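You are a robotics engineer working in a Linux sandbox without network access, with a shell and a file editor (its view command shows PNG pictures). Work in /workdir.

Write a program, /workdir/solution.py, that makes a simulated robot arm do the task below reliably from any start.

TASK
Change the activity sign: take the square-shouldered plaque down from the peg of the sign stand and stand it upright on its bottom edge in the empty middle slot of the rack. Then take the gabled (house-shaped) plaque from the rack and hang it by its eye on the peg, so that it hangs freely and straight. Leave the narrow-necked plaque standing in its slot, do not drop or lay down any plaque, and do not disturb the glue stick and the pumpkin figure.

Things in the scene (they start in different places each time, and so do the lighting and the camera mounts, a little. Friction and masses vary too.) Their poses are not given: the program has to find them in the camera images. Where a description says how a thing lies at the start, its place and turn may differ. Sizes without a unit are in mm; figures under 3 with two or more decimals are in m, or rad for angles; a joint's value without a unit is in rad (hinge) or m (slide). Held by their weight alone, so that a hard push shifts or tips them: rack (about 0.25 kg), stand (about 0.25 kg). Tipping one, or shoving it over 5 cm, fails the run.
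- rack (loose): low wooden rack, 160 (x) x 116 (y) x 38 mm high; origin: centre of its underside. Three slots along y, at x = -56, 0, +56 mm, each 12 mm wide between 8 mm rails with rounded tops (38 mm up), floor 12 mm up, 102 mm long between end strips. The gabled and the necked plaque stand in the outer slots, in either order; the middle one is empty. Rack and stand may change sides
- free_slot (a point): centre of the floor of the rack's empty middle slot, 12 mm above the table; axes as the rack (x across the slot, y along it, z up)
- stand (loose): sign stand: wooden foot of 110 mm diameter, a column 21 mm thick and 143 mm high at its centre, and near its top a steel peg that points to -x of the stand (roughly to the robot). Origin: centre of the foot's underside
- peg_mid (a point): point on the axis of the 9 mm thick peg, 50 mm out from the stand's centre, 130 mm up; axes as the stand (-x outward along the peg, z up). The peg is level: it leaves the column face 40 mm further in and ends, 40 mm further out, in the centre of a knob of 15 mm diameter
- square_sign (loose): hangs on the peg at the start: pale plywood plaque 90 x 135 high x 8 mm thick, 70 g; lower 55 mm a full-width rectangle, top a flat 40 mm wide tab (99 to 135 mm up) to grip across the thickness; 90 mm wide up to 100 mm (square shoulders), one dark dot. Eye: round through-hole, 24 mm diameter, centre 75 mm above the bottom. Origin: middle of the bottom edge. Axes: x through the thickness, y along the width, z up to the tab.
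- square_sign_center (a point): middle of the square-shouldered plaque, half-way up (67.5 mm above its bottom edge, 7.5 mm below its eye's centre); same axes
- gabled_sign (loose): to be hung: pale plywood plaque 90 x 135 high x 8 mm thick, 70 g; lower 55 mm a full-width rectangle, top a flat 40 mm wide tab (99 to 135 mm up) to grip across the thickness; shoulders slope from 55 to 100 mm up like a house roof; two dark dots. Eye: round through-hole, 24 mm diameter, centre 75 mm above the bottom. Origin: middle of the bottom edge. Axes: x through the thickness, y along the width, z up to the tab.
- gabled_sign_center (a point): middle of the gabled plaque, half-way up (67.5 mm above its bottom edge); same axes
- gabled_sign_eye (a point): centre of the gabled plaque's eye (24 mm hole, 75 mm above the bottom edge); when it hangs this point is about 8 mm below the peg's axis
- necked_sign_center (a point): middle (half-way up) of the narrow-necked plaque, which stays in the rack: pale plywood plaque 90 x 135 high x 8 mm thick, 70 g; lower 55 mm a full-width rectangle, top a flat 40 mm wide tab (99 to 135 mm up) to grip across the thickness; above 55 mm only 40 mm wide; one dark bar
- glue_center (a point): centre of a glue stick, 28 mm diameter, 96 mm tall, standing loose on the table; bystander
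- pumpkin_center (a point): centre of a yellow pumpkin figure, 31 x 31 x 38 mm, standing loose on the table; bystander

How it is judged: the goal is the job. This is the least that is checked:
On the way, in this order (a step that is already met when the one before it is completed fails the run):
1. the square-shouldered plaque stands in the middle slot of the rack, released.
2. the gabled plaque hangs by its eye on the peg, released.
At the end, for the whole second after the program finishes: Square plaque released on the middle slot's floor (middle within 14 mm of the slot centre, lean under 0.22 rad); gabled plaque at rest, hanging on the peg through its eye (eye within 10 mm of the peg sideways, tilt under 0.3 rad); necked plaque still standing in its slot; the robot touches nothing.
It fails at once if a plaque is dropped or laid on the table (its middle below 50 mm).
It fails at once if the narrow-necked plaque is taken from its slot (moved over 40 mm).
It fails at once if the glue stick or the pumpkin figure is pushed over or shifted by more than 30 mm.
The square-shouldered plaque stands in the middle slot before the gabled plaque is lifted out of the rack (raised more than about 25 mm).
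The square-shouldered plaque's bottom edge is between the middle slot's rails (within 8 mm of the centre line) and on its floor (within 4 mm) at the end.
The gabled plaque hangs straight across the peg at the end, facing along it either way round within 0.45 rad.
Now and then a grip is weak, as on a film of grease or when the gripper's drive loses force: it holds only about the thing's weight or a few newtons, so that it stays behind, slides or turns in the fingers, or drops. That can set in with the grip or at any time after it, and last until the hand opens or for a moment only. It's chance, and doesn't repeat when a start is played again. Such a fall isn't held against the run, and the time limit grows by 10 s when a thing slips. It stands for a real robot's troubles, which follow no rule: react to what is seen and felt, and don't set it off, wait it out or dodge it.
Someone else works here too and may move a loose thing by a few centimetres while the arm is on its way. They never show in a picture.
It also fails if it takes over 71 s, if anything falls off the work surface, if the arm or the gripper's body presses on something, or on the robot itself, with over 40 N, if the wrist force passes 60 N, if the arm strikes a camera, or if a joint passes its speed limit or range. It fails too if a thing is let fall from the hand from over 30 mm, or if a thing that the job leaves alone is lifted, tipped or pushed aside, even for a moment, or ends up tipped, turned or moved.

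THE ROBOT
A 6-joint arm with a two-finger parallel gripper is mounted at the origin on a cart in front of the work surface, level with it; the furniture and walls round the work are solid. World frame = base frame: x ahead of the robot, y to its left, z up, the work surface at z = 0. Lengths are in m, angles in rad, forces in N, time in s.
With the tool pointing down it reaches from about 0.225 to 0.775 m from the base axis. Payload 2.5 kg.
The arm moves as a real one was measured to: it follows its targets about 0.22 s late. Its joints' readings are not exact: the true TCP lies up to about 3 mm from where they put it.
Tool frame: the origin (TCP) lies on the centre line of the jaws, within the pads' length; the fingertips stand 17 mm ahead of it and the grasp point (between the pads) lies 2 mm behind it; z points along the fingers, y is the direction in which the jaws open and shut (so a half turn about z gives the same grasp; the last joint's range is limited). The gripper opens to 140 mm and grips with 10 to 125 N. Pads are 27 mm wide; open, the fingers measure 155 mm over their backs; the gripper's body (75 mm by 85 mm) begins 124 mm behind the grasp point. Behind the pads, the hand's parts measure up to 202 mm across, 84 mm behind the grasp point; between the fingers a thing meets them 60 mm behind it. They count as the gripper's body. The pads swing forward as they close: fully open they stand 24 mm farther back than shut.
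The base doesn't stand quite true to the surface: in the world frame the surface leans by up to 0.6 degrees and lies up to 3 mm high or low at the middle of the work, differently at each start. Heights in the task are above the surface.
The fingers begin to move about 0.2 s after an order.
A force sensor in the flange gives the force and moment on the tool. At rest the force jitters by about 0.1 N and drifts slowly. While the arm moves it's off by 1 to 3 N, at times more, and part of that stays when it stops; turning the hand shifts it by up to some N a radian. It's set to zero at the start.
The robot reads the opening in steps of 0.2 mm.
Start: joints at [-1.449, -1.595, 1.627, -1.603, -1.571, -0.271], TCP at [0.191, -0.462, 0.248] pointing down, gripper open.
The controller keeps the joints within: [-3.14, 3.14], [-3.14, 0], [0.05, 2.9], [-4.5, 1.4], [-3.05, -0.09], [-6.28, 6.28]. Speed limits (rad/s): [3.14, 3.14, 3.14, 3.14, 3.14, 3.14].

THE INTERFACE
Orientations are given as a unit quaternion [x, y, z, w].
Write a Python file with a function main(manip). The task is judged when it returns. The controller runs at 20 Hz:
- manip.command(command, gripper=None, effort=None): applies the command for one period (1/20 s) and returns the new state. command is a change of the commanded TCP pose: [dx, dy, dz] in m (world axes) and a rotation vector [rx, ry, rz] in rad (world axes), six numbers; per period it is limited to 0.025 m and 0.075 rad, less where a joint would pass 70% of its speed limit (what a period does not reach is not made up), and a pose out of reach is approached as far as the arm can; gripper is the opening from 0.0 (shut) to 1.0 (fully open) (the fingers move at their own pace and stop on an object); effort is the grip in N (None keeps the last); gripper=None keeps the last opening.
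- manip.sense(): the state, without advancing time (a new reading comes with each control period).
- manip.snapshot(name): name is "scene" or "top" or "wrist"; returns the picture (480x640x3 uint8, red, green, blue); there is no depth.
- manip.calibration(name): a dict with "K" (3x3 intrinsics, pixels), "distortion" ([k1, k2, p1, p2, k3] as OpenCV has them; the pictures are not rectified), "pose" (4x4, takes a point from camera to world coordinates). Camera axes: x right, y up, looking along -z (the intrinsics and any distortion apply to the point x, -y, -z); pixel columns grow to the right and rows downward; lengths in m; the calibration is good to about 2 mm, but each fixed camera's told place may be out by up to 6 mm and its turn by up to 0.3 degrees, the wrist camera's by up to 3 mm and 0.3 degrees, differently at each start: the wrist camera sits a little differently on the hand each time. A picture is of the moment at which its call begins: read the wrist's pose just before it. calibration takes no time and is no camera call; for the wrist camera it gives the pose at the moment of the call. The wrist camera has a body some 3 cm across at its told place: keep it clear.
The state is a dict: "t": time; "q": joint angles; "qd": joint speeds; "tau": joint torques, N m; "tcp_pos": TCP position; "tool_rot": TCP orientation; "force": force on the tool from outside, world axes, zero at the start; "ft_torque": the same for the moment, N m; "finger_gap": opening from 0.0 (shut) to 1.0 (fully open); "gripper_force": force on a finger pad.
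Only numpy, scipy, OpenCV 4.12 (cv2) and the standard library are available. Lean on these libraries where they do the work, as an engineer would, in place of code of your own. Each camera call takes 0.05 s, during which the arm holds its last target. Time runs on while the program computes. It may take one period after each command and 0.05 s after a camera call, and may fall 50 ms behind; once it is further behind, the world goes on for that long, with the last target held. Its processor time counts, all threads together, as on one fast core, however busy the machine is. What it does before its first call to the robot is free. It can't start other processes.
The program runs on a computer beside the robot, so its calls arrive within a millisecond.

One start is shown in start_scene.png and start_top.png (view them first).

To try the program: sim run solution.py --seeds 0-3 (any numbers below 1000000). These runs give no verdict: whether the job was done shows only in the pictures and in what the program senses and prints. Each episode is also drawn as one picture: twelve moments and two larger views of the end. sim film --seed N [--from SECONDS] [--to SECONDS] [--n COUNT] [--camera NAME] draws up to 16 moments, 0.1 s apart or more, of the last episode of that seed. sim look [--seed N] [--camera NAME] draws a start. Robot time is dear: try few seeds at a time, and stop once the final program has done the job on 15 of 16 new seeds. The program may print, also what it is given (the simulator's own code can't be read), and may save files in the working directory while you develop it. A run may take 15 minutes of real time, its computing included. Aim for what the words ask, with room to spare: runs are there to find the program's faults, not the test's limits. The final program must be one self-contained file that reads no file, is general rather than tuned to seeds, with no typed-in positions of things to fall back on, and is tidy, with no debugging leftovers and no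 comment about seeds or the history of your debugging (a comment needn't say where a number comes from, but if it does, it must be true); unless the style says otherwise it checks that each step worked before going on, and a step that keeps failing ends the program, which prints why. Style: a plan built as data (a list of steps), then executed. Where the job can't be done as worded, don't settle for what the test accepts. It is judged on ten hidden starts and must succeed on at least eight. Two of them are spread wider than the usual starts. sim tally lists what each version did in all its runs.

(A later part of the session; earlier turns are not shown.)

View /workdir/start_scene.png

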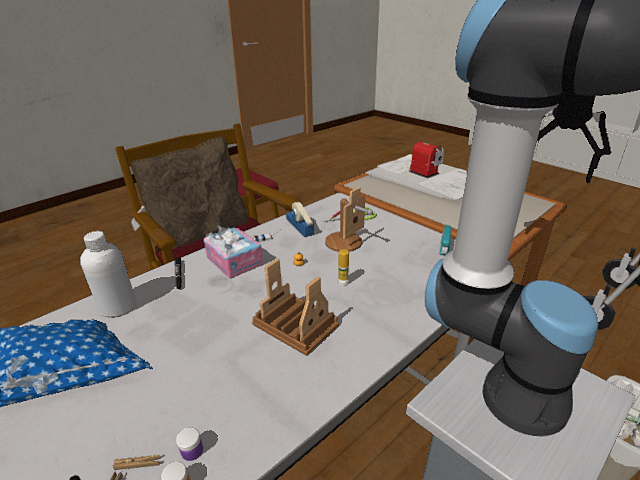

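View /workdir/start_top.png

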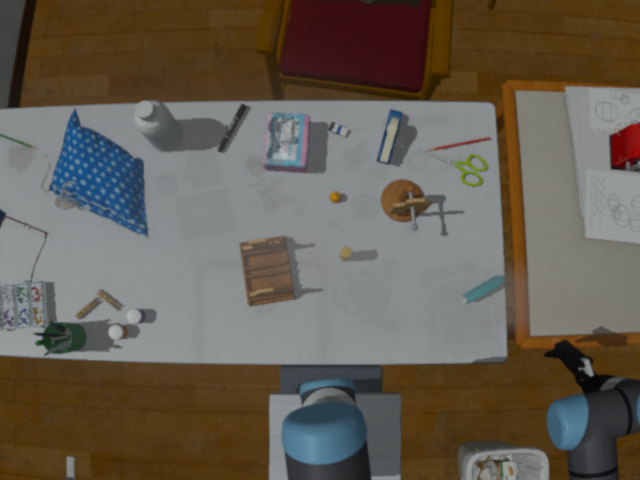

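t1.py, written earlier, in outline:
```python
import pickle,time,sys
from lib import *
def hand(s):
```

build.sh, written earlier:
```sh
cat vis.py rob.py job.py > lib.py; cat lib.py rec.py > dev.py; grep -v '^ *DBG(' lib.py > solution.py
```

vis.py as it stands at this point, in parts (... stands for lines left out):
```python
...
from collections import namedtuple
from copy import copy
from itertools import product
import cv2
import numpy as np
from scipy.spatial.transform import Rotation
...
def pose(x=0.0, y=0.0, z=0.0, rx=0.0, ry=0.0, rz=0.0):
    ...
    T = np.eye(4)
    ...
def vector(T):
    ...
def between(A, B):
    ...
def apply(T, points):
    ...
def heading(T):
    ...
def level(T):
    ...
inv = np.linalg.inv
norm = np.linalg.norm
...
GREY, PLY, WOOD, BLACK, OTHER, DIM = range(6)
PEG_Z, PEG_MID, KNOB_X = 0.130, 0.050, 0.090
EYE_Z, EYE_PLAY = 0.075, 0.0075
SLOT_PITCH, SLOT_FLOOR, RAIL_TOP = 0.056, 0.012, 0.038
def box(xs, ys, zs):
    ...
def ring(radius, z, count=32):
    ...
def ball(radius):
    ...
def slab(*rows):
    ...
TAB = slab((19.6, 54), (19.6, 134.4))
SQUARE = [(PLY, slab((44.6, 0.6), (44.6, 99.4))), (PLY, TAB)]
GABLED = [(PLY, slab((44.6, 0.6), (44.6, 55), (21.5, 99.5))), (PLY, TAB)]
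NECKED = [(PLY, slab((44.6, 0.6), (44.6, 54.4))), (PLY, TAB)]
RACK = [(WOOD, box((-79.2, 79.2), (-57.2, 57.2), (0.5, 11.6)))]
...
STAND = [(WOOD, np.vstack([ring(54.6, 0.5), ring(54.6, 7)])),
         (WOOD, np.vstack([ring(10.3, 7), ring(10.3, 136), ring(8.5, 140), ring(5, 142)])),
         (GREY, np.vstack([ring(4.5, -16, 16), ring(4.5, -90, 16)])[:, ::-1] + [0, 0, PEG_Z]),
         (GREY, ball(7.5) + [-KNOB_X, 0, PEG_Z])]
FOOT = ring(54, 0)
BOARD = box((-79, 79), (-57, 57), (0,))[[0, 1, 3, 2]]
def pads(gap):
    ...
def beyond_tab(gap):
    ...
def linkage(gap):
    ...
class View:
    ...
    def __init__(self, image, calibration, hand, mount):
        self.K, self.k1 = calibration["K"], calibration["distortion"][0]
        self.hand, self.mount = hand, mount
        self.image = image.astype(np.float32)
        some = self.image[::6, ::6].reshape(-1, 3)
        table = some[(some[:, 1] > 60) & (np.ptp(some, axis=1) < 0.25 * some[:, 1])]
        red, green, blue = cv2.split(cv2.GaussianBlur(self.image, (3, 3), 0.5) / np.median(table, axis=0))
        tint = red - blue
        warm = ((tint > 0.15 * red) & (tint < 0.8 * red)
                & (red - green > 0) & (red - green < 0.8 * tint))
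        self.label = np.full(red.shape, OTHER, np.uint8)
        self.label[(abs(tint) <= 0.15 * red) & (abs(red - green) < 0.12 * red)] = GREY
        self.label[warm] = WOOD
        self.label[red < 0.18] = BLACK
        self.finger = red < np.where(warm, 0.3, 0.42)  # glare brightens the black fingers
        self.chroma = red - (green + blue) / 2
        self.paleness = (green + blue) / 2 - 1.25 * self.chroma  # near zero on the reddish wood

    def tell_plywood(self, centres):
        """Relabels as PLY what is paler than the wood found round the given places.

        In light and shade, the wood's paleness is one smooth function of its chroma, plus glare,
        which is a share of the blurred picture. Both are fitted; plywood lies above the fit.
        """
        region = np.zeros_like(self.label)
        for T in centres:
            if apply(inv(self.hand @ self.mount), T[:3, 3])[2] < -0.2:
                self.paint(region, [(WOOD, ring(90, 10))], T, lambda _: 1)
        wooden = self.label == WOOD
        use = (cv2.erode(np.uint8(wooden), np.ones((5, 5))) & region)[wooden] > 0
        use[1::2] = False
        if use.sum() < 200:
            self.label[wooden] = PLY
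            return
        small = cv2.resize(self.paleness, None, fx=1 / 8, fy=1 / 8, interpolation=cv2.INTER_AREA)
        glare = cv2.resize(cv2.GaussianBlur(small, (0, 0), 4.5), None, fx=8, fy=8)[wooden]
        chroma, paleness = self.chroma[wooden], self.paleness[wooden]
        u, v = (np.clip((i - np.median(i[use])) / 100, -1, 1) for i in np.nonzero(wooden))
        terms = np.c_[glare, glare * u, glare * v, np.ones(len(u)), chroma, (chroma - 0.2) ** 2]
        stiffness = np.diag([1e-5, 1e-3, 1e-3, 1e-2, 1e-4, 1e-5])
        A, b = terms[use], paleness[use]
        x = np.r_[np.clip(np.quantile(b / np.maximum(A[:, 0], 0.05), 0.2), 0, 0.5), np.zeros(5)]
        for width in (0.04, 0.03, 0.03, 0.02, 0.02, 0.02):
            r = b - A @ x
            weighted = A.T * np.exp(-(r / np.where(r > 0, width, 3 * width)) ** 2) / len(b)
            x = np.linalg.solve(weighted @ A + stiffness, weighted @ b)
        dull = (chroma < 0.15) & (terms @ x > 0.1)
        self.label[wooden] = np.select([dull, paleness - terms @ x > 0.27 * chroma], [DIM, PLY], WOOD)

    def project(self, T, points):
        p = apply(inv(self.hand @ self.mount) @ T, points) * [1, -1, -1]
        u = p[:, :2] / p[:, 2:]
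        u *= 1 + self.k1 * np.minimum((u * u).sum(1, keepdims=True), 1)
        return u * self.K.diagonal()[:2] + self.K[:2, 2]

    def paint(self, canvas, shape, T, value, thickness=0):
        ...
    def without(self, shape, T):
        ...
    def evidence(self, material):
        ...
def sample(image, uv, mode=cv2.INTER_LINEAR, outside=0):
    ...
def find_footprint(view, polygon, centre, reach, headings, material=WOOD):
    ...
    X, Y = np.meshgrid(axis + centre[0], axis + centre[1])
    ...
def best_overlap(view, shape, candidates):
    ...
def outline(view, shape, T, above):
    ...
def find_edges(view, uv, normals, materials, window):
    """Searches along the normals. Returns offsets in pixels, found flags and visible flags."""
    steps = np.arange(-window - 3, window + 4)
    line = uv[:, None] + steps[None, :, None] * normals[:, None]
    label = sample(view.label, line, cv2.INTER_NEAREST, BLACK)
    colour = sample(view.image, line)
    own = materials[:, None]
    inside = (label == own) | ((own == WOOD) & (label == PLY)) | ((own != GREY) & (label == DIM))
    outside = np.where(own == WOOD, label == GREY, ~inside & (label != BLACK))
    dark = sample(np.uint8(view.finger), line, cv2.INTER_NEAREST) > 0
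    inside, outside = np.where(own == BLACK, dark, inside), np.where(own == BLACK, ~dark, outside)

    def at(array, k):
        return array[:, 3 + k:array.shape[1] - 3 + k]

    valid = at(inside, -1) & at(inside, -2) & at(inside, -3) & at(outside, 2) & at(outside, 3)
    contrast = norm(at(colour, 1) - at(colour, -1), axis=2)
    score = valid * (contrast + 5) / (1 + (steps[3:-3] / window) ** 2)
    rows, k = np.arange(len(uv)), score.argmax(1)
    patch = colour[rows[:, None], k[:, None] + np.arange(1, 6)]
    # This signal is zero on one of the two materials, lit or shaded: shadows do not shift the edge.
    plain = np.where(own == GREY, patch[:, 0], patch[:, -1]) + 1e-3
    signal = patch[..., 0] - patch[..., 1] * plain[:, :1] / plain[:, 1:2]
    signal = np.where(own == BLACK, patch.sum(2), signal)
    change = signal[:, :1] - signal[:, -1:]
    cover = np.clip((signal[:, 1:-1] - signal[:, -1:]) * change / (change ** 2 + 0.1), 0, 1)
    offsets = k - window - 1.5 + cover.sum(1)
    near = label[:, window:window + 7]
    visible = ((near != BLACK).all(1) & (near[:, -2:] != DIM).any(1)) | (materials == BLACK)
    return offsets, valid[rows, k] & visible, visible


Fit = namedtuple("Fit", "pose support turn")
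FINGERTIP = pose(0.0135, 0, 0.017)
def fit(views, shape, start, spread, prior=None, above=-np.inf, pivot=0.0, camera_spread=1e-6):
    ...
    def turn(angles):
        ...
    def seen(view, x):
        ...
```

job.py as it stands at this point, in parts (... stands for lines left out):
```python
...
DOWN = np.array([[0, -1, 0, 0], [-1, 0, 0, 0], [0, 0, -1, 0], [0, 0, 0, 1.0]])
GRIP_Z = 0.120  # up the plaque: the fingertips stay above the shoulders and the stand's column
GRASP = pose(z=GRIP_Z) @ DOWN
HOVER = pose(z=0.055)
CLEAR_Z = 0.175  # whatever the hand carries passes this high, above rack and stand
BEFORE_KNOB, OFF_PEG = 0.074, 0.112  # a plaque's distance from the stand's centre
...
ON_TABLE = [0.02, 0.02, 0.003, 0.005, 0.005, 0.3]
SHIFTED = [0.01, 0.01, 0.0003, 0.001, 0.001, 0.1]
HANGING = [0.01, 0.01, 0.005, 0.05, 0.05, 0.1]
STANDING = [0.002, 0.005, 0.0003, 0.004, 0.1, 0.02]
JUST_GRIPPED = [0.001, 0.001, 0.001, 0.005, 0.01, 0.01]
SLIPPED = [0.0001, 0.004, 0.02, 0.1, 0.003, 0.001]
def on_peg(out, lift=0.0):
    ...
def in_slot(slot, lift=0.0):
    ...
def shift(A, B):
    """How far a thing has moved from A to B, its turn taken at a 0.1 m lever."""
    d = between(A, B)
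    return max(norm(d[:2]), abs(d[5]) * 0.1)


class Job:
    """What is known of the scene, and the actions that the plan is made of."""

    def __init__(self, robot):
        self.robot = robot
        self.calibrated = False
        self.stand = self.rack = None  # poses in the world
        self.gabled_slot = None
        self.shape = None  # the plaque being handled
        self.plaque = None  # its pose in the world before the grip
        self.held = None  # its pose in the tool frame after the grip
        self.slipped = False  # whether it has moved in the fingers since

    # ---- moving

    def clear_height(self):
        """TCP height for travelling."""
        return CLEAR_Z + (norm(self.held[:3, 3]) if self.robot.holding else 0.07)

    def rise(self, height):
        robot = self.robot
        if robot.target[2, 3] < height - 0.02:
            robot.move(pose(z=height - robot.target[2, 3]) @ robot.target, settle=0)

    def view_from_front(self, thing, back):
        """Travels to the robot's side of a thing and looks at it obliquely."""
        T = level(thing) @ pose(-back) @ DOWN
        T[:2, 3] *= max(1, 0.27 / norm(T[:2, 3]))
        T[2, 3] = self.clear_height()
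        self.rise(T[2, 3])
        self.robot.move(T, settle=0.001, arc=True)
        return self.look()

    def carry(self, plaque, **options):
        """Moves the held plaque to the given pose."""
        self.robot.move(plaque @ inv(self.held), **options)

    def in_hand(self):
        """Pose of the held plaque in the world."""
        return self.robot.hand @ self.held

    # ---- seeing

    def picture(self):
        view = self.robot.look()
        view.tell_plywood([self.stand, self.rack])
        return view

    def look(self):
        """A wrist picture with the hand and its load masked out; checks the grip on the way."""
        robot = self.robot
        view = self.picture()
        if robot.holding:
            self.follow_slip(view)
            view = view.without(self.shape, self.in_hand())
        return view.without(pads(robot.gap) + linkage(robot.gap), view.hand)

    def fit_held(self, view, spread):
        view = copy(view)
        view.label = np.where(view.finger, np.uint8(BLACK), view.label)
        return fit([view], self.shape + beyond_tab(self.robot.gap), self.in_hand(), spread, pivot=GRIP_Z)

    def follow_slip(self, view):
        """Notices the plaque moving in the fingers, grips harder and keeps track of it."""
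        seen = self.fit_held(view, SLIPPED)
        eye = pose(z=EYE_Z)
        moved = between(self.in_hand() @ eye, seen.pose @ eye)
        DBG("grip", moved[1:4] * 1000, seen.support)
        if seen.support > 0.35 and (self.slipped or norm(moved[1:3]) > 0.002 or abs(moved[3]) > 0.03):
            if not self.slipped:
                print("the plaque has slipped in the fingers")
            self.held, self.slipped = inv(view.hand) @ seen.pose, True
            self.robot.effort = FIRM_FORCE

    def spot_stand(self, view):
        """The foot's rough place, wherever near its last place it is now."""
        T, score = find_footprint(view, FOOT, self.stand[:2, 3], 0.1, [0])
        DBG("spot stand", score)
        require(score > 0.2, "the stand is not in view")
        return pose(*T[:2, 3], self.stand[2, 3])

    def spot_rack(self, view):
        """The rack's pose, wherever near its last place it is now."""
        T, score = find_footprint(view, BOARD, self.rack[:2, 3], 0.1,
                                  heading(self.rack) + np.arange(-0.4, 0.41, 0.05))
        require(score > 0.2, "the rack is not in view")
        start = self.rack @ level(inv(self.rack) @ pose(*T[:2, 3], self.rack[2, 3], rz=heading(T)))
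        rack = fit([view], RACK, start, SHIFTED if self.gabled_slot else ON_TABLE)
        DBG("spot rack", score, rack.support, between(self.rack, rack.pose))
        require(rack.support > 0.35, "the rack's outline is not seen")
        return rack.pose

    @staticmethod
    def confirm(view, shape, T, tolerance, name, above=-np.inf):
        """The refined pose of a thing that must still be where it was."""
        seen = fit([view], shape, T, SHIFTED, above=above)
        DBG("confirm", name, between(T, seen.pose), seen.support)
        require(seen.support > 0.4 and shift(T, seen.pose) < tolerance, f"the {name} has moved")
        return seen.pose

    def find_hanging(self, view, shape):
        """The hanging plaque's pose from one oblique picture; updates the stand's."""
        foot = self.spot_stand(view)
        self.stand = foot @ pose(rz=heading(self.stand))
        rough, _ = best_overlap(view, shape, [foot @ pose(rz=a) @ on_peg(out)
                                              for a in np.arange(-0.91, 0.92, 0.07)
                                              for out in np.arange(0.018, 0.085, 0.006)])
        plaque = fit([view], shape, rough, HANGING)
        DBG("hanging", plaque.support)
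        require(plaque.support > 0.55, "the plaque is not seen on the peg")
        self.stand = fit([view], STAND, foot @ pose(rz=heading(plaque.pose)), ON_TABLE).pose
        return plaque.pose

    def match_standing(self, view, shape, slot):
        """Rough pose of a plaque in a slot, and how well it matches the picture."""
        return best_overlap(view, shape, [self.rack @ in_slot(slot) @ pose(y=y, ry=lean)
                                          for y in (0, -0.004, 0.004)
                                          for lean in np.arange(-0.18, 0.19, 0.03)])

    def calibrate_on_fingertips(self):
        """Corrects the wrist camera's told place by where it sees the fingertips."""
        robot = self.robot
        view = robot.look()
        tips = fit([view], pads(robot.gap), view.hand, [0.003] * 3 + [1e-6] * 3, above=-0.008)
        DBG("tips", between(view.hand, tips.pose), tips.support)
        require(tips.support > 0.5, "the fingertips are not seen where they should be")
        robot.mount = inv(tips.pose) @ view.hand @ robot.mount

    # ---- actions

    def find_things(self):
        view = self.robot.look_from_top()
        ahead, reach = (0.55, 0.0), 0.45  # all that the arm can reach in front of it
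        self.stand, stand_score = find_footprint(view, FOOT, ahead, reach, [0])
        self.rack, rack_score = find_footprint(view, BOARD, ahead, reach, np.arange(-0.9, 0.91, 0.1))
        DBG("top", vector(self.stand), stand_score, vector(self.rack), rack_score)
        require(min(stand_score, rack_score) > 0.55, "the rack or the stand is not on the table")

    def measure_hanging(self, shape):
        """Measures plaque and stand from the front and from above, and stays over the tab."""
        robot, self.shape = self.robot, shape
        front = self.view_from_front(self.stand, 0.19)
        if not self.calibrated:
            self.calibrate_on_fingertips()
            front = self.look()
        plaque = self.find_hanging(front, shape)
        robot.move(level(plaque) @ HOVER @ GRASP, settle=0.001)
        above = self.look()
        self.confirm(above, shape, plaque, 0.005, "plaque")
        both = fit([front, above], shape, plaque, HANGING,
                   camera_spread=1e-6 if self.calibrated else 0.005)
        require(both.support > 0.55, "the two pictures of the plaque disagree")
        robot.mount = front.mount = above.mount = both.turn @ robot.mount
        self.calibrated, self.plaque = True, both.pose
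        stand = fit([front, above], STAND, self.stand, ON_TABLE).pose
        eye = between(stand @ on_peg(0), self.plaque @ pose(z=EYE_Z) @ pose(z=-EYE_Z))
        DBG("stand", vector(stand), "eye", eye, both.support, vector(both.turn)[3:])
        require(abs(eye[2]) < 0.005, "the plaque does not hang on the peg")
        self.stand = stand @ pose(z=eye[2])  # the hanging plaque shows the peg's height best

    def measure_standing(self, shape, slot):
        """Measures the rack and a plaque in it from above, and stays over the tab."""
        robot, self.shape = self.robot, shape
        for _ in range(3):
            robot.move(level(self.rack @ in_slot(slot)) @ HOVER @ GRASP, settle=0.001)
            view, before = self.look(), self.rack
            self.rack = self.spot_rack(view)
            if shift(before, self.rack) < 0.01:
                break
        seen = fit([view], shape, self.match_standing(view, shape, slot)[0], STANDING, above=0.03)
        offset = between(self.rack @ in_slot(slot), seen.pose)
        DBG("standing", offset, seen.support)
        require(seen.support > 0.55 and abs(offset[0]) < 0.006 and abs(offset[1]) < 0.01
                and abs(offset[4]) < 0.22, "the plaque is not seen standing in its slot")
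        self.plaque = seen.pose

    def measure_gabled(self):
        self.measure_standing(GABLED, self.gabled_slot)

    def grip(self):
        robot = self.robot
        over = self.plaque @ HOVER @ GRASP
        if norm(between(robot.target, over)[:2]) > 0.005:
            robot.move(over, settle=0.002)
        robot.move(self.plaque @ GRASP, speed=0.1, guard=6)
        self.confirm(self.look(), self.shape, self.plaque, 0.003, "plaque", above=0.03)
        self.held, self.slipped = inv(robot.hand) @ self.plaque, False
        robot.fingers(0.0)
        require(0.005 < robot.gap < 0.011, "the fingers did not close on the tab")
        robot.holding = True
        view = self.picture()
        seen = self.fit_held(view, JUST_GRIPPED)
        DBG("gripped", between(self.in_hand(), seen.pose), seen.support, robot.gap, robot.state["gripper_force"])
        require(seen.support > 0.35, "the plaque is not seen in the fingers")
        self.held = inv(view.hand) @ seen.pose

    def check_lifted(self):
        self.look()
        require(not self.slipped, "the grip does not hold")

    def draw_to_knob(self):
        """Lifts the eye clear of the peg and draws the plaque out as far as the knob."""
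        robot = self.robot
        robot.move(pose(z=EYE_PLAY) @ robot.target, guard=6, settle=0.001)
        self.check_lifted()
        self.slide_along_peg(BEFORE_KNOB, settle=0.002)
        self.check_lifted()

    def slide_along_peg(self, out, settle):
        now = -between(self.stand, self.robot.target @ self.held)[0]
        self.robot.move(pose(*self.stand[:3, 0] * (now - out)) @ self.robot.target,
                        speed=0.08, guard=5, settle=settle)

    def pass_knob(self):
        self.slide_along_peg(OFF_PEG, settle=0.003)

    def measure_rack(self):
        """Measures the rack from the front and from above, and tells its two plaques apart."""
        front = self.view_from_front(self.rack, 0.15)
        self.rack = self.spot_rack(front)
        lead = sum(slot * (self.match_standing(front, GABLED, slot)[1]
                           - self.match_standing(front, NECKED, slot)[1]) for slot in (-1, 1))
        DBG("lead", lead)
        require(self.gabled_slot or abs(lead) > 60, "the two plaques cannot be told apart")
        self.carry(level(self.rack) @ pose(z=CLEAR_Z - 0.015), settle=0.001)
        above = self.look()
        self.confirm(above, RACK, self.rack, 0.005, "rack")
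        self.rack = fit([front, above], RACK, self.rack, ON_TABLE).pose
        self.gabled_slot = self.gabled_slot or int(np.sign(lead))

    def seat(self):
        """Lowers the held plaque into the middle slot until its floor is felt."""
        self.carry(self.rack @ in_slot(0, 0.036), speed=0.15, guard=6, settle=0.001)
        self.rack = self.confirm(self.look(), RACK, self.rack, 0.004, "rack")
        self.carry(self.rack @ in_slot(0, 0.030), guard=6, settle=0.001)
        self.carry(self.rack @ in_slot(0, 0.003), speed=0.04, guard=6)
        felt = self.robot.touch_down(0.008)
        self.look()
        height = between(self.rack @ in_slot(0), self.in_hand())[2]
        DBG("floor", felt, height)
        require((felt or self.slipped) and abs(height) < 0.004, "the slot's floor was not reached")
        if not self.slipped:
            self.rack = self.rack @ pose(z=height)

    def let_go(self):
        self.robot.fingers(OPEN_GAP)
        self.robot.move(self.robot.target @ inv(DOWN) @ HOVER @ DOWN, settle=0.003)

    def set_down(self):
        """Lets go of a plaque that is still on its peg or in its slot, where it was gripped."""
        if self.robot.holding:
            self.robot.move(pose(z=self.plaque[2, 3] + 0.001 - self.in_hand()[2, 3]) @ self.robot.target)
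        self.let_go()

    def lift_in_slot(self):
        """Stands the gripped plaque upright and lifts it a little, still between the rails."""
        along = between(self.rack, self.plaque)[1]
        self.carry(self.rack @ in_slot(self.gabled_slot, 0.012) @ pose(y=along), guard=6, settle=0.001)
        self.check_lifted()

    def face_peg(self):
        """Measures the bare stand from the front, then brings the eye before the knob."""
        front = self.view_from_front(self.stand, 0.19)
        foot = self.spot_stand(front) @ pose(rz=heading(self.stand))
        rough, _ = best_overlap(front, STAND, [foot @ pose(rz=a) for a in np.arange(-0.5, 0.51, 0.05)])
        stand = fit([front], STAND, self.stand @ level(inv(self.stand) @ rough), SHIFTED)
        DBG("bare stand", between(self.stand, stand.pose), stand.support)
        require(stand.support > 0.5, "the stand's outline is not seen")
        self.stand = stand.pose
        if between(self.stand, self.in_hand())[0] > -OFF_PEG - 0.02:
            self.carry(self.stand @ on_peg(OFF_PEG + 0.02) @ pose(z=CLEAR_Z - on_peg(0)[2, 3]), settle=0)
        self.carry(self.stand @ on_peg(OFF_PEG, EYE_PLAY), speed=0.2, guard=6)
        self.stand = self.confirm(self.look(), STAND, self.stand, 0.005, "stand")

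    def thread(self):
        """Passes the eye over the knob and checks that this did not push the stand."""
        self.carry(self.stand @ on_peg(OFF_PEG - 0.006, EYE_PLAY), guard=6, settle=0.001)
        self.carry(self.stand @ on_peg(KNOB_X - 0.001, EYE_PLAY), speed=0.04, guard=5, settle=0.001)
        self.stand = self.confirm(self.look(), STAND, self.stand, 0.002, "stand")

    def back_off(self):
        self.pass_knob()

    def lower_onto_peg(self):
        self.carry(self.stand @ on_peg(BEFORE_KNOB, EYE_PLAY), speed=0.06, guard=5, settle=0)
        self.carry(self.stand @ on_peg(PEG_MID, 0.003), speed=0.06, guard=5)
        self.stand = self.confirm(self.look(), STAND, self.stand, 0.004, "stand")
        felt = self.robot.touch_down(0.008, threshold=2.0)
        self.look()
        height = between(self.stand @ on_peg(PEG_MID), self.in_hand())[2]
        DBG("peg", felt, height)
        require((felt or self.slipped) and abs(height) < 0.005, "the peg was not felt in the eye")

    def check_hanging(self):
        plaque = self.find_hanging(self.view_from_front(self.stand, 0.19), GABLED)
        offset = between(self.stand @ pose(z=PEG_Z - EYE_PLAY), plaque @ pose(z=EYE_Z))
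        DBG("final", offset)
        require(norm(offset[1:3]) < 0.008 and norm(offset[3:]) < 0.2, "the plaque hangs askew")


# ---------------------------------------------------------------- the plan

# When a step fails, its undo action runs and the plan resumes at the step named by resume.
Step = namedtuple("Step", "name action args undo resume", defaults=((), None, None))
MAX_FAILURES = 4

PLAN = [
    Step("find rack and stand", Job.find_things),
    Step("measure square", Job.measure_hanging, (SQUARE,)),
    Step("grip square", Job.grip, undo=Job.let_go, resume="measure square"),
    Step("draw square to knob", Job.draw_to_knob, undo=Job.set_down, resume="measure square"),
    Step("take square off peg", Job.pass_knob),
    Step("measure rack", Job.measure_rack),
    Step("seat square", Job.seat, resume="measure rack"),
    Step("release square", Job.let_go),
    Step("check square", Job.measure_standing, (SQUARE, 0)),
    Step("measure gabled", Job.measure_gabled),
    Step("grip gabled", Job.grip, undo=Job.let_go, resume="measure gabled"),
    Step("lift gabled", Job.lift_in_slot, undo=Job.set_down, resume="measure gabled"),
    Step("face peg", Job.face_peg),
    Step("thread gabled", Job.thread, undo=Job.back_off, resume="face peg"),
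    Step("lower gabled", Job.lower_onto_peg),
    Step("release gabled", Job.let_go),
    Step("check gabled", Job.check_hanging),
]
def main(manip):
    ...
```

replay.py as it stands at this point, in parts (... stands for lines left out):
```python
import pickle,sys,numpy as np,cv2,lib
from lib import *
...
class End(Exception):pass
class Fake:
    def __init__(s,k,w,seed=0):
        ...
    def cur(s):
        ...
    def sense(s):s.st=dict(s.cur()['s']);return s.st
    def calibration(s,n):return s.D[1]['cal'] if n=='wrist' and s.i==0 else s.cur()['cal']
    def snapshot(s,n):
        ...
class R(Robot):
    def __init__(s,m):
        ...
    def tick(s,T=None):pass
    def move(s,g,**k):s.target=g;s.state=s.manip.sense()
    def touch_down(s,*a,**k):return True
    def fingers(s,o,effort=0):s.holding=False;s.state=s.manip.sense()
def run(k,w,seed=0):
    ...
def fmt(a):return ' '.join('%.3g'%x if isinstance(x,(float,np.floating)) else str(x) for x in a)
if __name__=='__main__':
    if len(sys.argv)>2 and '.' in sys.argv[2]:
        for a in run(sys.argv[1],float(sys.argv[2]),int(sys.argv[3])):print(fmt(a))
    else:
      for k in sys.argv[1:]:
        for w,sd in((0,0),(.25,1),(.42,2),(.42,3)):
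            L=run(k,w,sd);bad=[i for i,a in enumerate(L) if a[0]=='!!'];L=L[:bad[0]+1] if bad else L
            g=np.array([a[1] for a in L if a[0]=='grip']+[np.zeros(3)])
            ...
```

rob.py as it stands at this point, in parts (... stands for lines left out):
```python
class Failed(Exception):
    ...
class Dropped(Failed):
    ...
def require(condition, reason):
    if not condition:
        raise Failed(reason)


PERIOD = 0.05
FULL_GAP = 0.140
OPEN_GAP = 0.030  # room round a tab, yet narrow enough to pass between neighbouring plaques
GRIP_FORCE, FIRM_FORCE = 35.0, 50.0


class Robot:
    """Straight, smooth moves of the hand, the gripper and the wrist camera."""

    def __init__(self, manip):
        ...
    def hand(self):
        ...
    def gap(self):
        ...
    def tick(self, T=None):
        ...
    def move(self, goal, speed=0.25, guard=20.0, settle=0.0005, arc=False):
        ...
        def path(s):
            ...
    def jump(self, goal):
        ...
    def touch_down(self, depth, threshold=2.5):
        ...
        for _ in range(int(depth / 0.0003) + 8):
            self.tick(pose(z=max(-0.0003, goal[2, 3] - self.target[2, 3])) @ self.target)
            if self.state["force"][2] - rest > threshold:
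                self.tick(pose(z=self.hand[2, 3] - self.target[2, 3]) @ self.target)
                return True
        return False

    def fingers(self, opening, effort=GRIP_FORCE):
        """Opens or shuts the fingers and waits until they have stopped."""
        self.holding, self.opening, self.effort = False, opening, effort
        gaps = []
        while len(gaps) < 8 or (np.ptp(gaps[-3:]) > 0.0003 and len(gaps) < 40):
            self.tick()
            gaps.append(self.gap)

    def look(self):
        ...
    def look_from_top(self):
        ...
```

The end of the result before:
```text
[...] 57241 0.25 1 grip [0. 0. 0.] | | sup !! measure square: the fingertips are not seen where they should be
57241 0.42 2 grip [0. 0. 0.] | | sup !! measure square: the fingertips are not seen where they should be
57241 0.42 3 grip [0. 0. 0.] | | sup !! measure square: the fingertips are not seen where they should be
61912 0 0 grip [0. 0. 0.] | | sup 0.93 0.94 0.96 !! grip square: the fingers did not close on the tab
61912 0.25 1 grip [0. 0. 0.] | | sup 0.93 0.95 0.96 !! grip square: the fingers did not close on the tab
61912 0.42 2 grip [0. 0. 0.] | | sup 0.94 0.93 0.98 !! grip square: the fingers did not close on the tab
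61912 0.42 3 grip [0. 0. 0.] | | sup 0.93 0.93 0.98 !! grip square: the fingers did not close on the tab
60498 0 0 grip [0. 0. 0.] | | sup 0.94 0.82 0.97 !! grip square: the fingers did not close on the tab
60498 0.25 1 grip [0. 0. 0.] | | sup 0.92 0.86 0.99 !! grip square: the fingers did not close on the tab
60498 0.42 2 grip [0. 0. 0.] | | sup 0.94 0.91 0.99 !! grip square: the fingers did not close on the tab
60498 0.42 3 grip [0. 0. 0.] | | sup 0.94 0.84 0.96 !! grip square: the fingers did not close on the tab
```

```bash
cd /workdir; grep -h "^floor\|^peg\|^final" d/*.txt | head -40; python3 replay.py 57721 0.42 2 | tail -n +22 | head -14; python3 - <<'E'
import pickle,glob,numpy as np
for f in glob.glob('/workdir/d/r_*.pk'):
    L=pickle.load(open(f,'rb'))[1];h=(L[:,7]<9);h=h&np.roll(h,3)&np.roll(h,-3)
    print(f,L[h,8].min() if h.any() else None,(L[h,8]<20).sum())
E
```

```text
floor False -0.004747
floor False -0.004521
floor False -0.004354
floor False -0.003884
peg True 4.376e-05
final [-0.0501  0.0003 -0.0002 -0.0194  0.0094 -0.0058]
floor True -0.0006487
peg True -0.0006602
final [-0.0501  0.     -0.0006  0.0009  0.004  -0.0028]
floor True -0.0005334
peg True -0.0003795
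final [-0.0506  0.0002 -0.0004 -0.0166  0.0018 -0.0046]
floor True -0.001121
peg True -6.71e-05
final [-0.0499  0.0006 -0.0011 -0.0215  0.0072 -0.0029]
floor True -0.0007731
peg True -0.0006674
final [-0.0535 -0.0017 -0.0004  0.0152 -0.0405 -0.0002]
floor True -0.001018
peg True 2.898e-05
final [-0.0503  0.0002 -0.0004 -0.0097  0.0059 -0.0011]
== 12.8 seat square
grip [-0.1016 -0.1128 -2.7359] 0.723
confirm rack [ 0.0005 -0.0005 -0.0001  0.0002  0.     -0.0029] 0.878
grip [-0.1622  0.1078  0.9483] 0.703
floor True -0.00209
== 16.4 release square
== 18.1 check square
spot rack 0.561 0.948 [-0.0001  0.0001  0.0002  0.0002  0.      0.0003]
standing [-0.0007  0.0007 -0.     -0.0006  0.001   0.0088] 0.969
== 18.1 measure gabled
spot rack 0.567 0.92 [-0.0006 -0.      0.0002  0.0001 -0.0001  0.0018]
standing [ 0.002   0.0017  0.0001 -0.0007 -0.0433  0.0009] 0.792
== 19.0 grip gabled
confirm plaque [ 0.0016 -0.0002 -0.     -0.     -0.0001 -0.0635] 0.633
/workdir/d/r_59425.pk 35.26458263397217 0
/workdir/d/r_61912.pk None 0
/workdir/d/r_60306.pk 35.77247679233551 0
/workdir/d/r_55320.pk 16.73695206642151 166
/workdir/d/r_57241.pk 36.59185767173767 0
/workdir/d/r_57721.pk 35.27249872684479 0
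/workdir/d/r_51711.pk 35.573673248291016 0
/workdir/d/r_60498.pk 35.699275732040405 0
/workdir/d/r_51126.pk 1.8673927523195744 16
/workdir/d/r_62719.pk 35.4852819442749 0
/workdir/d/r_59941.pk 35.31850218772888 0
```

```bash
cd /workdir; python3 - <<'E'
s=open('vis.py').read()
s=s.replace("""        self.finger = red < np.where(warm, 0.3, 0.42)  # glare brightens the black fingers
""","        self.light, self.warm = red, warm\n")
s=s.replace("""    def project(""","""    def finger_mask(self, gap):
        \"\"\"The pixels as dark as the fingers, which glare may have brightened.\"\"\"
        level = 0.25
        for pad in pads(gap):
            mask = np.zeros_like(self.label)
            self.paint(mask, [pad], self.hand, lambda _: 1)
            level = max(level, np.quantile(self.light[mask > 0], 0.3))
        return self.light < level + np.where(self.warm, 0.05, 0.12)

    def project(""")
s=s.replace("""    dark = sample(np.uint8(view.finger), line, cv2.INTER_NEAREST) > 0
""","""    light = sample(view.light, line)
    darkest, brightest = light.min(1, keepdims=True), light.max(1, keepdims=True)
    dark = (light < darkest + np.maximum(0.1, 0.3 * (brightest - darkest))) & (darkest < 0.5)
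""")
s=s.replace("/ np.median(table, axis=0))","/ np.median(table, axis=0))")
open('vis.py','w').write(s)
s=open('job.py').read()
s=s.replace("np.where(view.finger,","np.where(view.finger_mask(self.robot.gap),")
open('job.py','w').write(s)
E
sh build.sh; cat > t5.py <<'E'
from replay import *
from t1 import draw
ims=[];f0=lib.fit
def f(vs,sh,*a,**k):
    r=f0(vs,sh,*a,**k)
    if k.get('above')==.03:
        v=vs[0];w=copy(v);w.image=np.array([[200,200,200],[255,255,0],[200,50,0],[0,0,0],[0,0,255],[120,160,0]],'f4')[v.label]
        ims.append(np.vstack([draw(v,[(sh,r.pose)],(90,170),4),draw(w,[],(90,170),4) if 0 else draw(w,[(sh,r.pose)],(90,170),4)]))
    return r
lib.fit=f;run(sys.argv[1],float(sys.argv[2]),int(sys.argv[3]));cv2.imwrite('m.png',np.hstack(ims))
E
python3 t5.py 57721 .42 2
```

View /workdir/m.png

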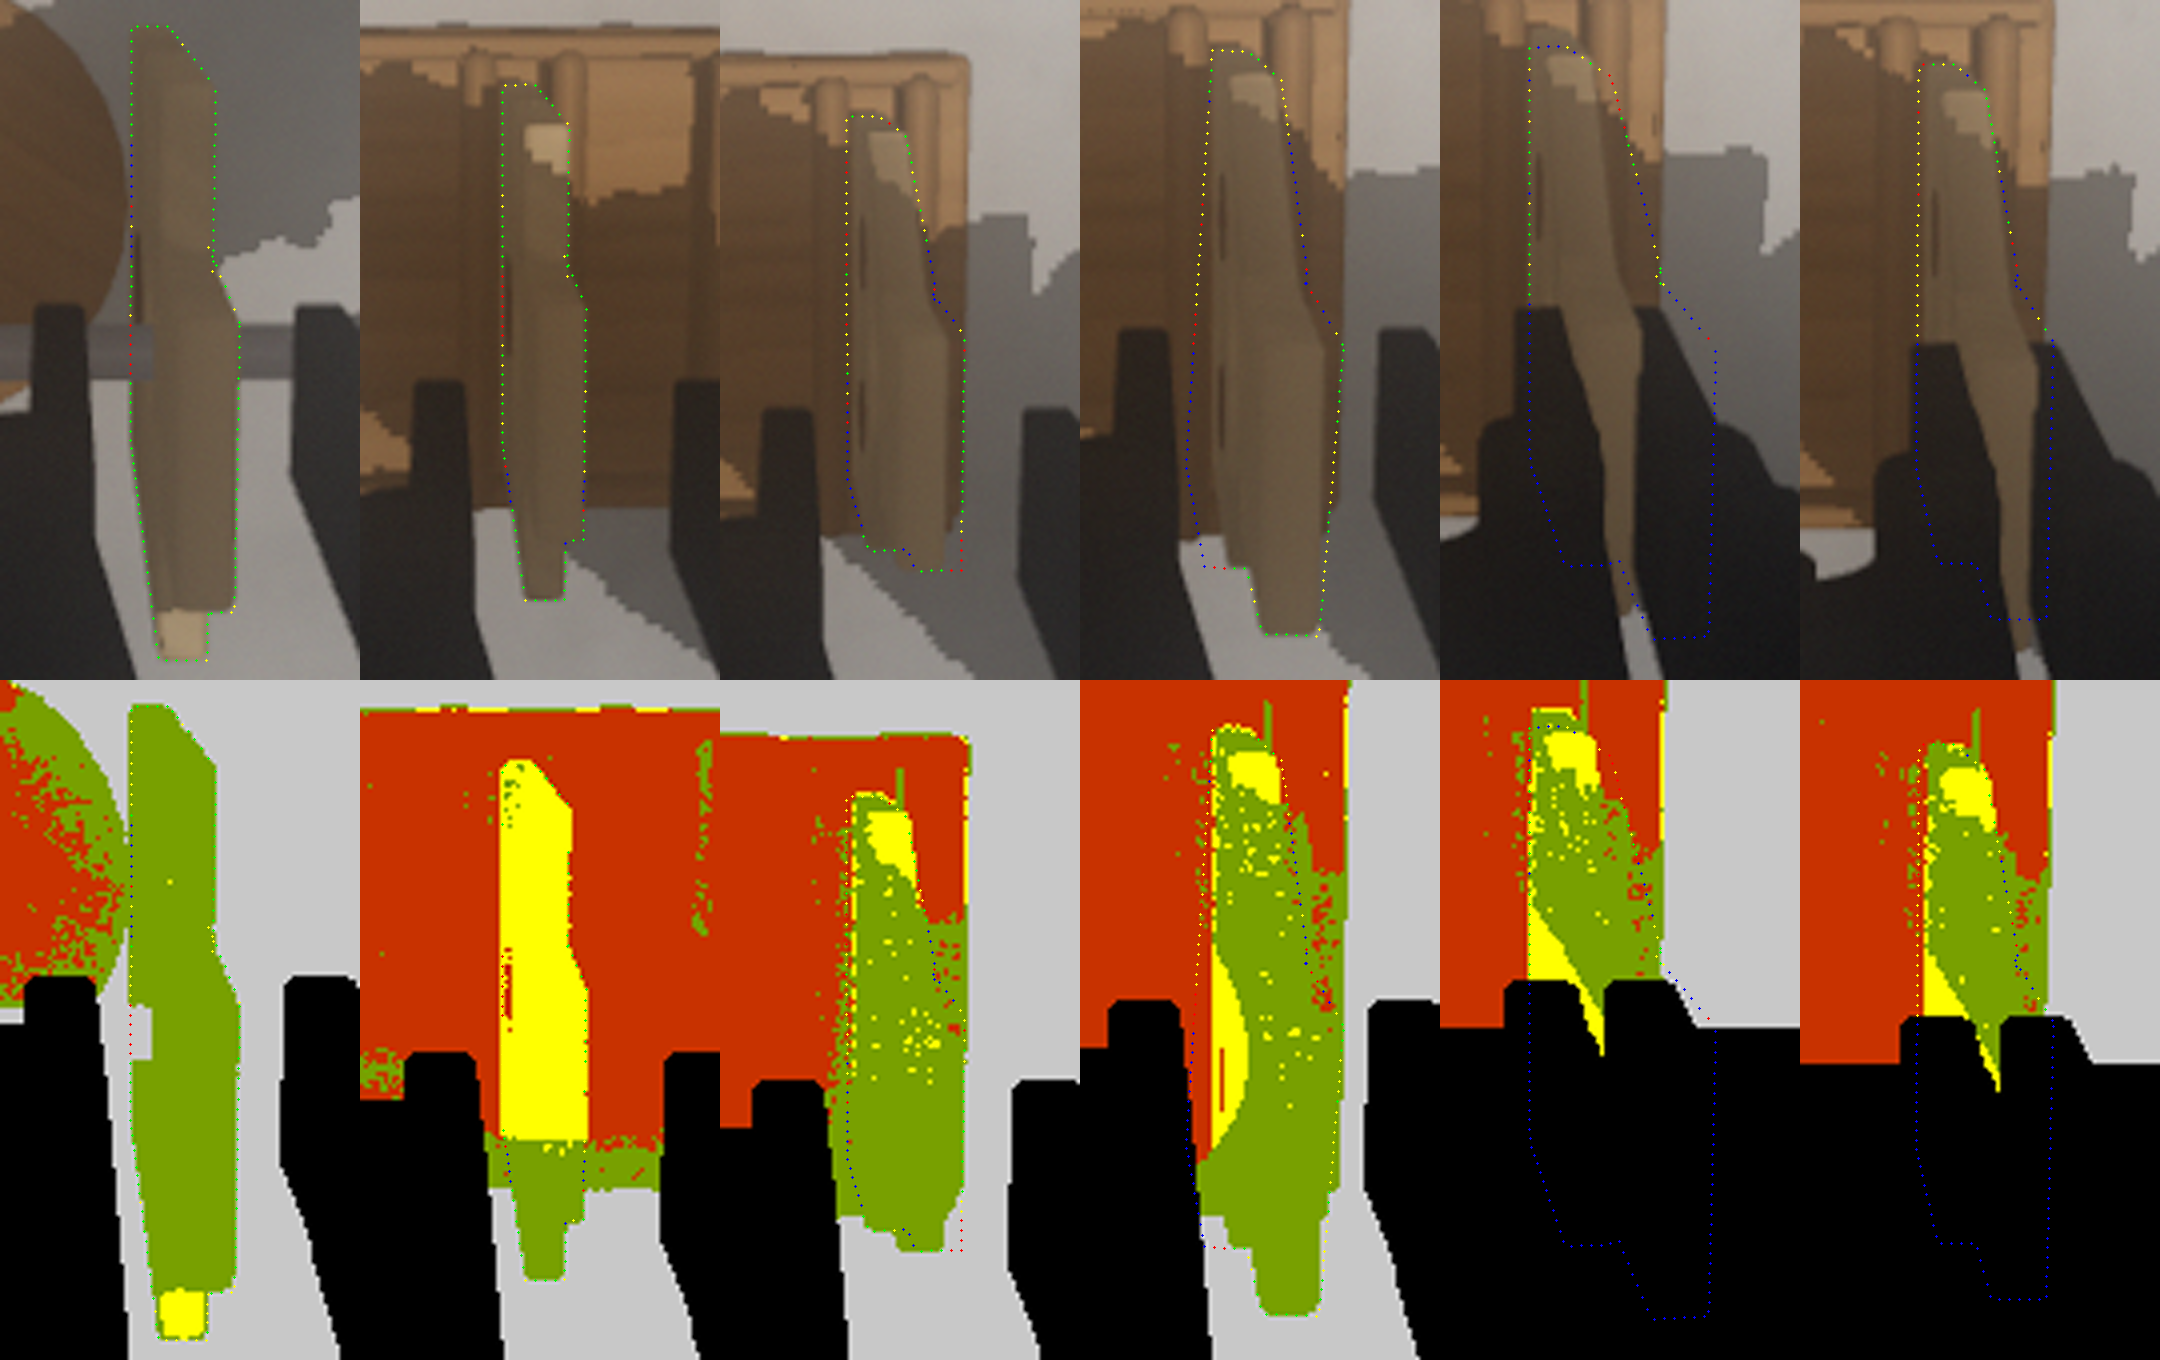

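```bash
cd /workdir; python3 - <<'E'
s=open('vis.py').read()
s=s.replace("""        dull = (chroma < 0.15) & (terms @ x > 0.1)
        self.label[wooden] = np.select([dull, paleness - terms @ x > 0.27 * chroma], [DIM, PLY], WOOD)
""","""        wood = terms @ x
        dull = (chroma < 0.125) & (wood > 0.1) & (paleness < wood + 0.05)
        self.label[wooden] = np.select([dull, paleness > wood + 0.27 * chroma], [DIM, PLY], WOOD)
""")
open('vis.py','w').write(s)
s=open('replay.py').read()
s=s.replace("((0,0),(.25,1),(.42,2),(.42,3))","((0,0),(.42,2),(.42,3),(.42,4),(.5,5))").replace("g=np.array","st=np.array([a[1][[0,1,4]] for a in L if a[0]=='standing']+[np.zeros(3)]);g=np.array").replace("'| sup',","'stand',(abs(st).max(0)*1000).round(1),'| sup',")
open('replay.py','w').write(s)
E
sh build.sh; for k in 57721 60306 51711 62719; do python3 replay.py $k > o_$k & done; wait; cat o_*; rm o_*; python3 replay.py 57241 0. 0 | head -24
```

```text
51711 0 0 grip [0.2 0.5 3.1] | lead -434 floor -1.87 peg -0.84 stand [0.2 0.4 1.3] | sup 0.91 0.90 1.00 0.89 0.83 0.99 0.98 0.96 0.83 0.88 0.79 0.92 !! the sign is changed
51711 0.42 2 grip [0.5 0.4 4.9] | lead -392 floor -2 peg -0.885 stand [0.4 0.3 2. ] | sup 0.89 0.92 0.97 0.88 0.82 0.96 0.97 0.95 0.83 0.89 0.77 0.91 !! the sign is changed
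51711 0.42 3 grip [0.4 0.5 4.9] | lead -406 floor -2.13 peg -0.788 stand [0.1 0.4 1.6] | sup 0.89 0.92 1.00 0.89 0.82 0.96 0.98 0.96 0.84 0.88 0.74 0.90 !! the sign is changed
51711 0.42 4 grip [0.2 0.6 4.9] | lead -420 floor -2.05 peg -0.912 stand [0.1 0.5 1.2] | sup 0.91 0.94 0.99 0.89 0.83 0.97 0.98 0.96 0.84 0.88 0.77 0.91 !! the sign is changed
51711 0.5 5 grip [ 0.6  0.6 10.3] | lead -418 floor -2.18 peg -0.989 stand [0.1 0.3 2.4] | sup 0.85 0.94 0.98 0.89 0.86 0.86 0.95 0.95 0.83 0.88 0.71 0.83 !! the sign is changed
57721 0 0 grip [0.3 0.6 5.3] | lead -440 floor -1.7 peg -0.342 stand [0.6 1.8 8.2] | sup 0.84 0.85 1.00 0.90 0.82 0.97 0.97 0.95 0.84 0.88 0.80 0.92 !! the sign is changed
57721 0.42 2 grip [0.3 0.9 6.5] | lead -456 floor -2.1 peg -0.373 stand [0.7 1.9 8.5] | sup 0.78 0.87 0.99 0.89 0.83 0.97 0.93 0.95 0.84 0.88 0.79 0.91 !! the sign is changed
57721 0.42 3 grip [0.3 0.6 5. ] | lead -454 floor -2.09 peg -0.261 stand [0.5 1.8 7.1] | sup 0.80 0.88 0.99 0.90 0.83 0.99 0.95 0.92 0.84 0.88 0.80 0.91 !! the sign is changed
57721 0.42 4 grip [0.2 0.6 3.7] | lead -453 floor -1.96 peg -0.19 stand [0.7 1.6 9.2] | sup 0.79 0.86 0.99 0.89 0.83 0.99 0.95 0.92 0.83 0.88 0.79 0.91 !! the sign is changed
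57721 0.5 5 grip [0.5 0.4 6.6] | lead -444 floor -2.27 peg -0.227 stand [0.4 1.7 7.3] | sup 0.78 0.87 1.00 0.89 0.82 0.97 0.93 0.90 0.84 0.88 0.80 0.87 !! the sign is changed
60306 0 0 grip [0.3 0.7 6.9] | lead 378 floor -1.98 peg 0.191 stand [ 0.5  4.6 13.6] | sup 0.94 0.93 1.00 0.88 0.88 0.90 1.00 1.00 0.84 0.87 0.81 0.93 !! the sign is changed
60306 0.42 2 grip [ 0.9  0.6 21.2] | lead 372 floor -2.28 peg 0.0267 stand [ 1.   4.7 22.3] | sup 0.75 0.93 0.99 0.89 0.92 0.71 0.93 0.97 0.84 0.88 0.79 0.86 !! the sign is changed
60306 0.42 3 grip [ 0.9  0.9 13.7] | lead 370 floor -2.19 peg -0.0207 stand [ 1.1  4.7 22.5] | sup 0.75 0.91 0.97 0.88 0.92 0.73 0.95 0.96 0.84 0.88 0.85 0.84 !! the sign is changed
60306 0.42 4 grip [0.5 0.6 8.6] | lead 367 floor -2.28 peg 0.0668 stand [ 1.2  4.6 22.2] | sup 0.92 0.92 0.99 0.88 0.92 0.71 0.89 0.95 0.84 0.87 0.79 0.89 !! the sign is changed
60306 0.5 5 grip [0. 0. 0.] | stand [0. 0. 0.] | sup !! measure square: the fingertips are not seen where they should be
62719 0 0 grip [0.3 0.9 6.7] | lead 429 floor -1.52 peg 0.117 stand [0.1 1.2 4.4] | sup 0.93 0.88 0.88 0.89 0.85 0.99 0.98 0.96 0.83 0.89 0.80 0.91 !! the sign is changed
62719 0.42 2 grip [0.4 1.2 7.3] | lead 412 floor -1.83 peg -0.0468 stand [0.1 1.1 4.6] | sup 0.94 0.84 0.88 0.89 0.85 1.00 0.98 0.97 0.83 0.90 0.80 0.92 !! the sign is changed
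62719 0.42 3 grip [0.3 1.1 4.7] | lead 406 floor -1.72 peg 0.121 stand [0.2 1.4 4.9] | sup 0.93 0.86 0.88 0.90 0.85 0.99 0.95 0.97 0.83 0.89 0.80 0.91 !! the sign is changed
62719 0.42 4 grip [0.3 0.9 7.1] | lead 420 floor -1.68 peg 0.145 stand [0.3 1.2 5.9] | sup 0.93 0.89 0.87 0.88 0.85 0.99 0.98 0.97 0.84 0.89 0.80 0.92 !! the sign is changed
62719 0.5 5 grip [0.3 0.9 5.9] | lead 414 floor -2.03 peg -0.143 stand [0.2 1.2 5.2] | sup 0.92 0.88 0.90 0.89 0.85 0.97 0.97 0.96 0.84 0.89 0.79 0.90 !! the sign is changed
== 0.0 find rack and stand
top [0.622 0.186 0.    0.    0.    0.   ] 0.863 [ 0.559 -0.144  0.     0.     0.     0.2  ] 0.891
== 0.0 measure square
tips [-0.0012  0.0016 -0.0011 -0.     -0.     -0.    ] 1
spot stand 0.535
hanging 0.887
confirm plaque [ 0.0001 -0.0009 -0.0001  0.      0.0004  0.0058] 0.917
stand [ 0.6174  0.1857 -0.001  -0.0052  0.0033  0.2523] eye [-0.0491 -0.0003  0.0003 -0.0018  0.0044  0.002 ] 0.879 [-0.0009  0.0011  0.0044]
== 4.8 grip square
confirm plaque [ 0.0002  0.0002 -0.      0.     -0.0001  0.0013] 0.988
gripped [ 0.0004  0.0002 -0.0001  0.0002  0.0012 -0.002 ] 0.72 0.00666 36.8
== 6.5 draw square to knob
grip [ 0.0776 -0.2531 -1.2417] 0.71
grip [ 0.0949 -0.3006 -1.141 ] 0.772
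== 7.7 take square off peg
== 11.1 measure rack
grip [ 0.1371 -0.2509 -1.5374] 0.782
spot rack 0.659 0.748 [-0.0076 -0.0015  0.0016  0.0025  0.0003 -0.0294]
lead 386
grip [ 0.1166 -0.2387 -1.9136] 0.782
confirm rack [ 0.0002  0.     -0.      0.0001  0.      0.0006] 0.753
== 11.2 seat square
grip [ 0.0972 -0.2118 -1.6257] 0.782
confirm rack [ 0.0001 -0.     -0.      0.0001  0.      0.0001] 0.749
```

```bash
cd /workdir; python3 - <<'E'
s=open('vis.py').read()
s=s.replace("(darkest < 0.5)","(darkest < 0.65)")
open('vis.py','w').write(s)
s=open('rob.py').read()
s=s.replace("35.0, 50.0","30.0, 45.0")
s=s.replace('''    def fingers(self, opening, effort=GRIP_FORCE):''','''    def wait(self, seconds):
        for _ in range(round(seconds / PERIOD)):
            self.tick()

    def fingers(self, opening):''').replace("False, opening, effort","False, opening, GRIP_FORCE")
open('rob.py','w').write(s)
s=open('job.py').read()
def rep(a,b):
    global s
    assert a in s,a
    s=s.replace(a,b)
rep("        self.calibrated = False\n","        self.attempt = 0  # how often the current step has failed before\n        self.calibrated = False\n")
rep("    def view_from_front(",'''    def aside(self, step):
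        """An offset that gives each new attempt at a step another point of view."""
        return step * (0, 1, -1, 0.5)[self.attempt % 4]

    def view_from_front(''')
rep("pose(-back) @ DOWN","pose(-back, self.aside(0.04)) @ DOWN")
rep("robot.move(level(self.rack @ in_slot(slot)) @ HOVER @ GRASP, settle=0.001)","over = level(self.rack @ in_slot(slot)) @ pose(self.aside(0.02))\n            robot.move(over @ HOVER @ GRASP, settle=0.001)")
rep("self.plaque @ pose(z=EYE_Z) @ pose(z=-EYE_Z))","self.plaque)")
rep('''        require(not self.slipped, "the grip does not hold")''','''        require(not self.slipped and self.robot.state["gripper_force"] > GRIP_FORCE / 4,
                "the grip does not hold")''')
rep('''    def pass_knob(self):
        self.slide_along_peg(OFF_PEG, settle=0.003)
''','''    def pass_knob(self):
        self.slide_along_peg(OFF_PEG, settle=0.002)
        view = self.look()
        if self.slipped:  # a sunken eye may have caught the knob and dragged the stand
            self.confirm(view, STAND, self.stand, 0.004, "stand")

    def hang_back(self):
        self.slide_along_peg(BEFORE_KNOB, settle=0.002)
        self.set_down()
''')
rep('''    def back_off(self):
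        self.pass_knob()
''','''    def back_off(self):
        self.slide_along_peg(OFF_PEG + 0.005, settle=0.002)
''')
a=s.index("        self.carry(self.rack @ in_slot(0, 0.030)");b=s.index("        if not self.slipped:\n            self.rack =")
s=s[:a]+'''        self.carry(self.rack @ in_slot(0, 0.030), guard=6, settle=0.001)
        self.carry(self.rack @ in_slot(0, 0.018), speed=0.015, guard=6, settle=0)  # past the rail tops
        height = self.set_on(self.rack @ in_slot(0), "the slot's floor")
'''+s[b:]
rep("    def let_go(self):",'''    def set_on(self, rest, name):
        """Lowers the held plaque to its resting pose by touch; returns how high that was found."""
        margin = 0.005 if self.slipped else 0.003
        self.carry(pose(z=margin) @ rest, speed=0.05, guard=6)
        felt = self.robot.touch_down(2 * margin + 0.002)
        self.look()  # in a weak grip nothing is felt, but the plaque is seen to stay behind
        height = between(rest, self.in_hand())[2]
        DBG("set_on", felt, height)
        require((felt or self.slipped) and abs(height) < margin + 0.002, f"{name} was not reached")
        return height

    def let_go(self):''')
a=s.index("        self.carry(self.stand @ on_peg(PEG_MID, 0.003)");b=s.index("# ---------------------------------------------------------------- the plan")
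s=s[:a]+'''        self.set_on(self.stand @ on_peg(PEG_MID), "the peg")

    def check_hanging(self):
        """Checks that the gabled plaque hangs straight and has stopped swinging."""
        plaque = self.find_hanging(self.view_from_front(self.stand, 0.19), GABLED)
        offset = between(self.stand @ pose(z=PEG_Z - EYE_PLAY), plaque @ pose(z=EYE_Z))
        DBG("final", offset)
        require(norm(offset[1:3]) < 0.008 and norm(offset[3:]) < 0.2, "the plaque hangs askew")
        tabs = []
        while len(tabs) < 5 or np.ptp(tabs[-5:], axis=0).max() > 0.001:
            require(len(tabs) < 25, "the plaque keeps swinging")
            self.robot.wait(0.1)
            tabs.append((fit([self.look()], GABLED, plaque, HANGING).pose @ GRASP)[:2, 3])
        DBG("swing", len(tabs), np.ptp(tabs[:5], axis=0))


'''+s[b:]
rep('Step("take square off peg", Job.pass_knob),','Step("take square off peg", Job.pass_knob, undo=Job.hang_back, resume="measure square"),')
rep("        DBG(\"== ","        job.attempt = failures[step.name]\n        DBG(\"== ")
open('job.py','w').write(s)
E
sh build.sh; sim run dev.py --seeds 8-15
```

```text
seed 8: ran (33.05 s)
  peaks (forces smoothed over 0.04 s; joint_speed as a share of its limit): {'wrist_N': 7.65, 'joint_speed': 0.37}
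  printed:
    the sign is changed
    d/r_61912.pk end 31.8
seed 9: ran (33.5 s)
  peaks (forces smoothed over 0.04 s; joint_speed as a share of its limit): {'wrist_N': 8.3, 'joint_speed': 0.3}
  printed:
    the sign is changed
    d/r_57241.pk end 32.2
seed 10: ran (31.9 s)
  peaks (forces smoothed over 0.04 s; joint_speed as a share of its limit): {'wrist_N': 7.45, 'joint_speed': 0.4}
  printed:
    the sign is changed
    d/r_62719.pk end 30.6
seed 11: ran (32.65 s)
  peaks (forces smoothed over 0.04 s; joint_speed as a share of its limit): {'wrist_N': 6.19, 'joint_speed': 0.34}
  printed:
    the sign is changed
    d/r_58376.pk end 31.4
seed 12: ran (35.7 s)
  peaks (forces smoothed over 0.04 s; joint_speed as a share of its limit): {'wrist_N': 5.81, 'joint_speed': 0.28}
  printed:
    the sign is changed
    d/r_58931.pk end 34.4
seed 13: ran (36.9 s)
  peaks (forces smoothed over 0.04 s; joint_speed as a share of its limit): {'wrist_N': 6.08, 'joint_speed': 0.28}
  printed:
    the sign is changed
    d/r_57160.pk end 35.6
seed 14: ran (35.35 s)
  peaks (forces smoothed over 0.04 s; joint_speed as a share of its limit): {'wrist_N': 6.62, 'joint_speed': 0.27}
  printed:
    the sign is changed
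    d/r_61421.pk end 34.0
seed 15: ran (32.8 s)
  peaks (forces smoothed over 0.04 s; joint_speed as a share of its limit): {'wrist_N': 7.53, 'joint_speed': 0.38}
  printed:
    the sign is changed
    d/r_61723.pk end 31.5
seed 8 drawn, picture: /workdir/pics/film_22_8.png
seed 9 drawn, picture: /workdir/pics/film_22_9.png
seed 10 drawn, picture: /workdir/pics/film_22_10.png
seed 11 drawn, picture: /workdir/pics/film_22_11.png
seed 12 drawn, picture: /workdir/pics/film_22_12.png
seed 13 drawn, picture: /workdir/pics/film_22_13.png
seed 14 drawn, picture: /workdir/pics/film_22_14.png
seed 15 drawn, picture: /workdir/pics/film_22_15.png
8 run
```

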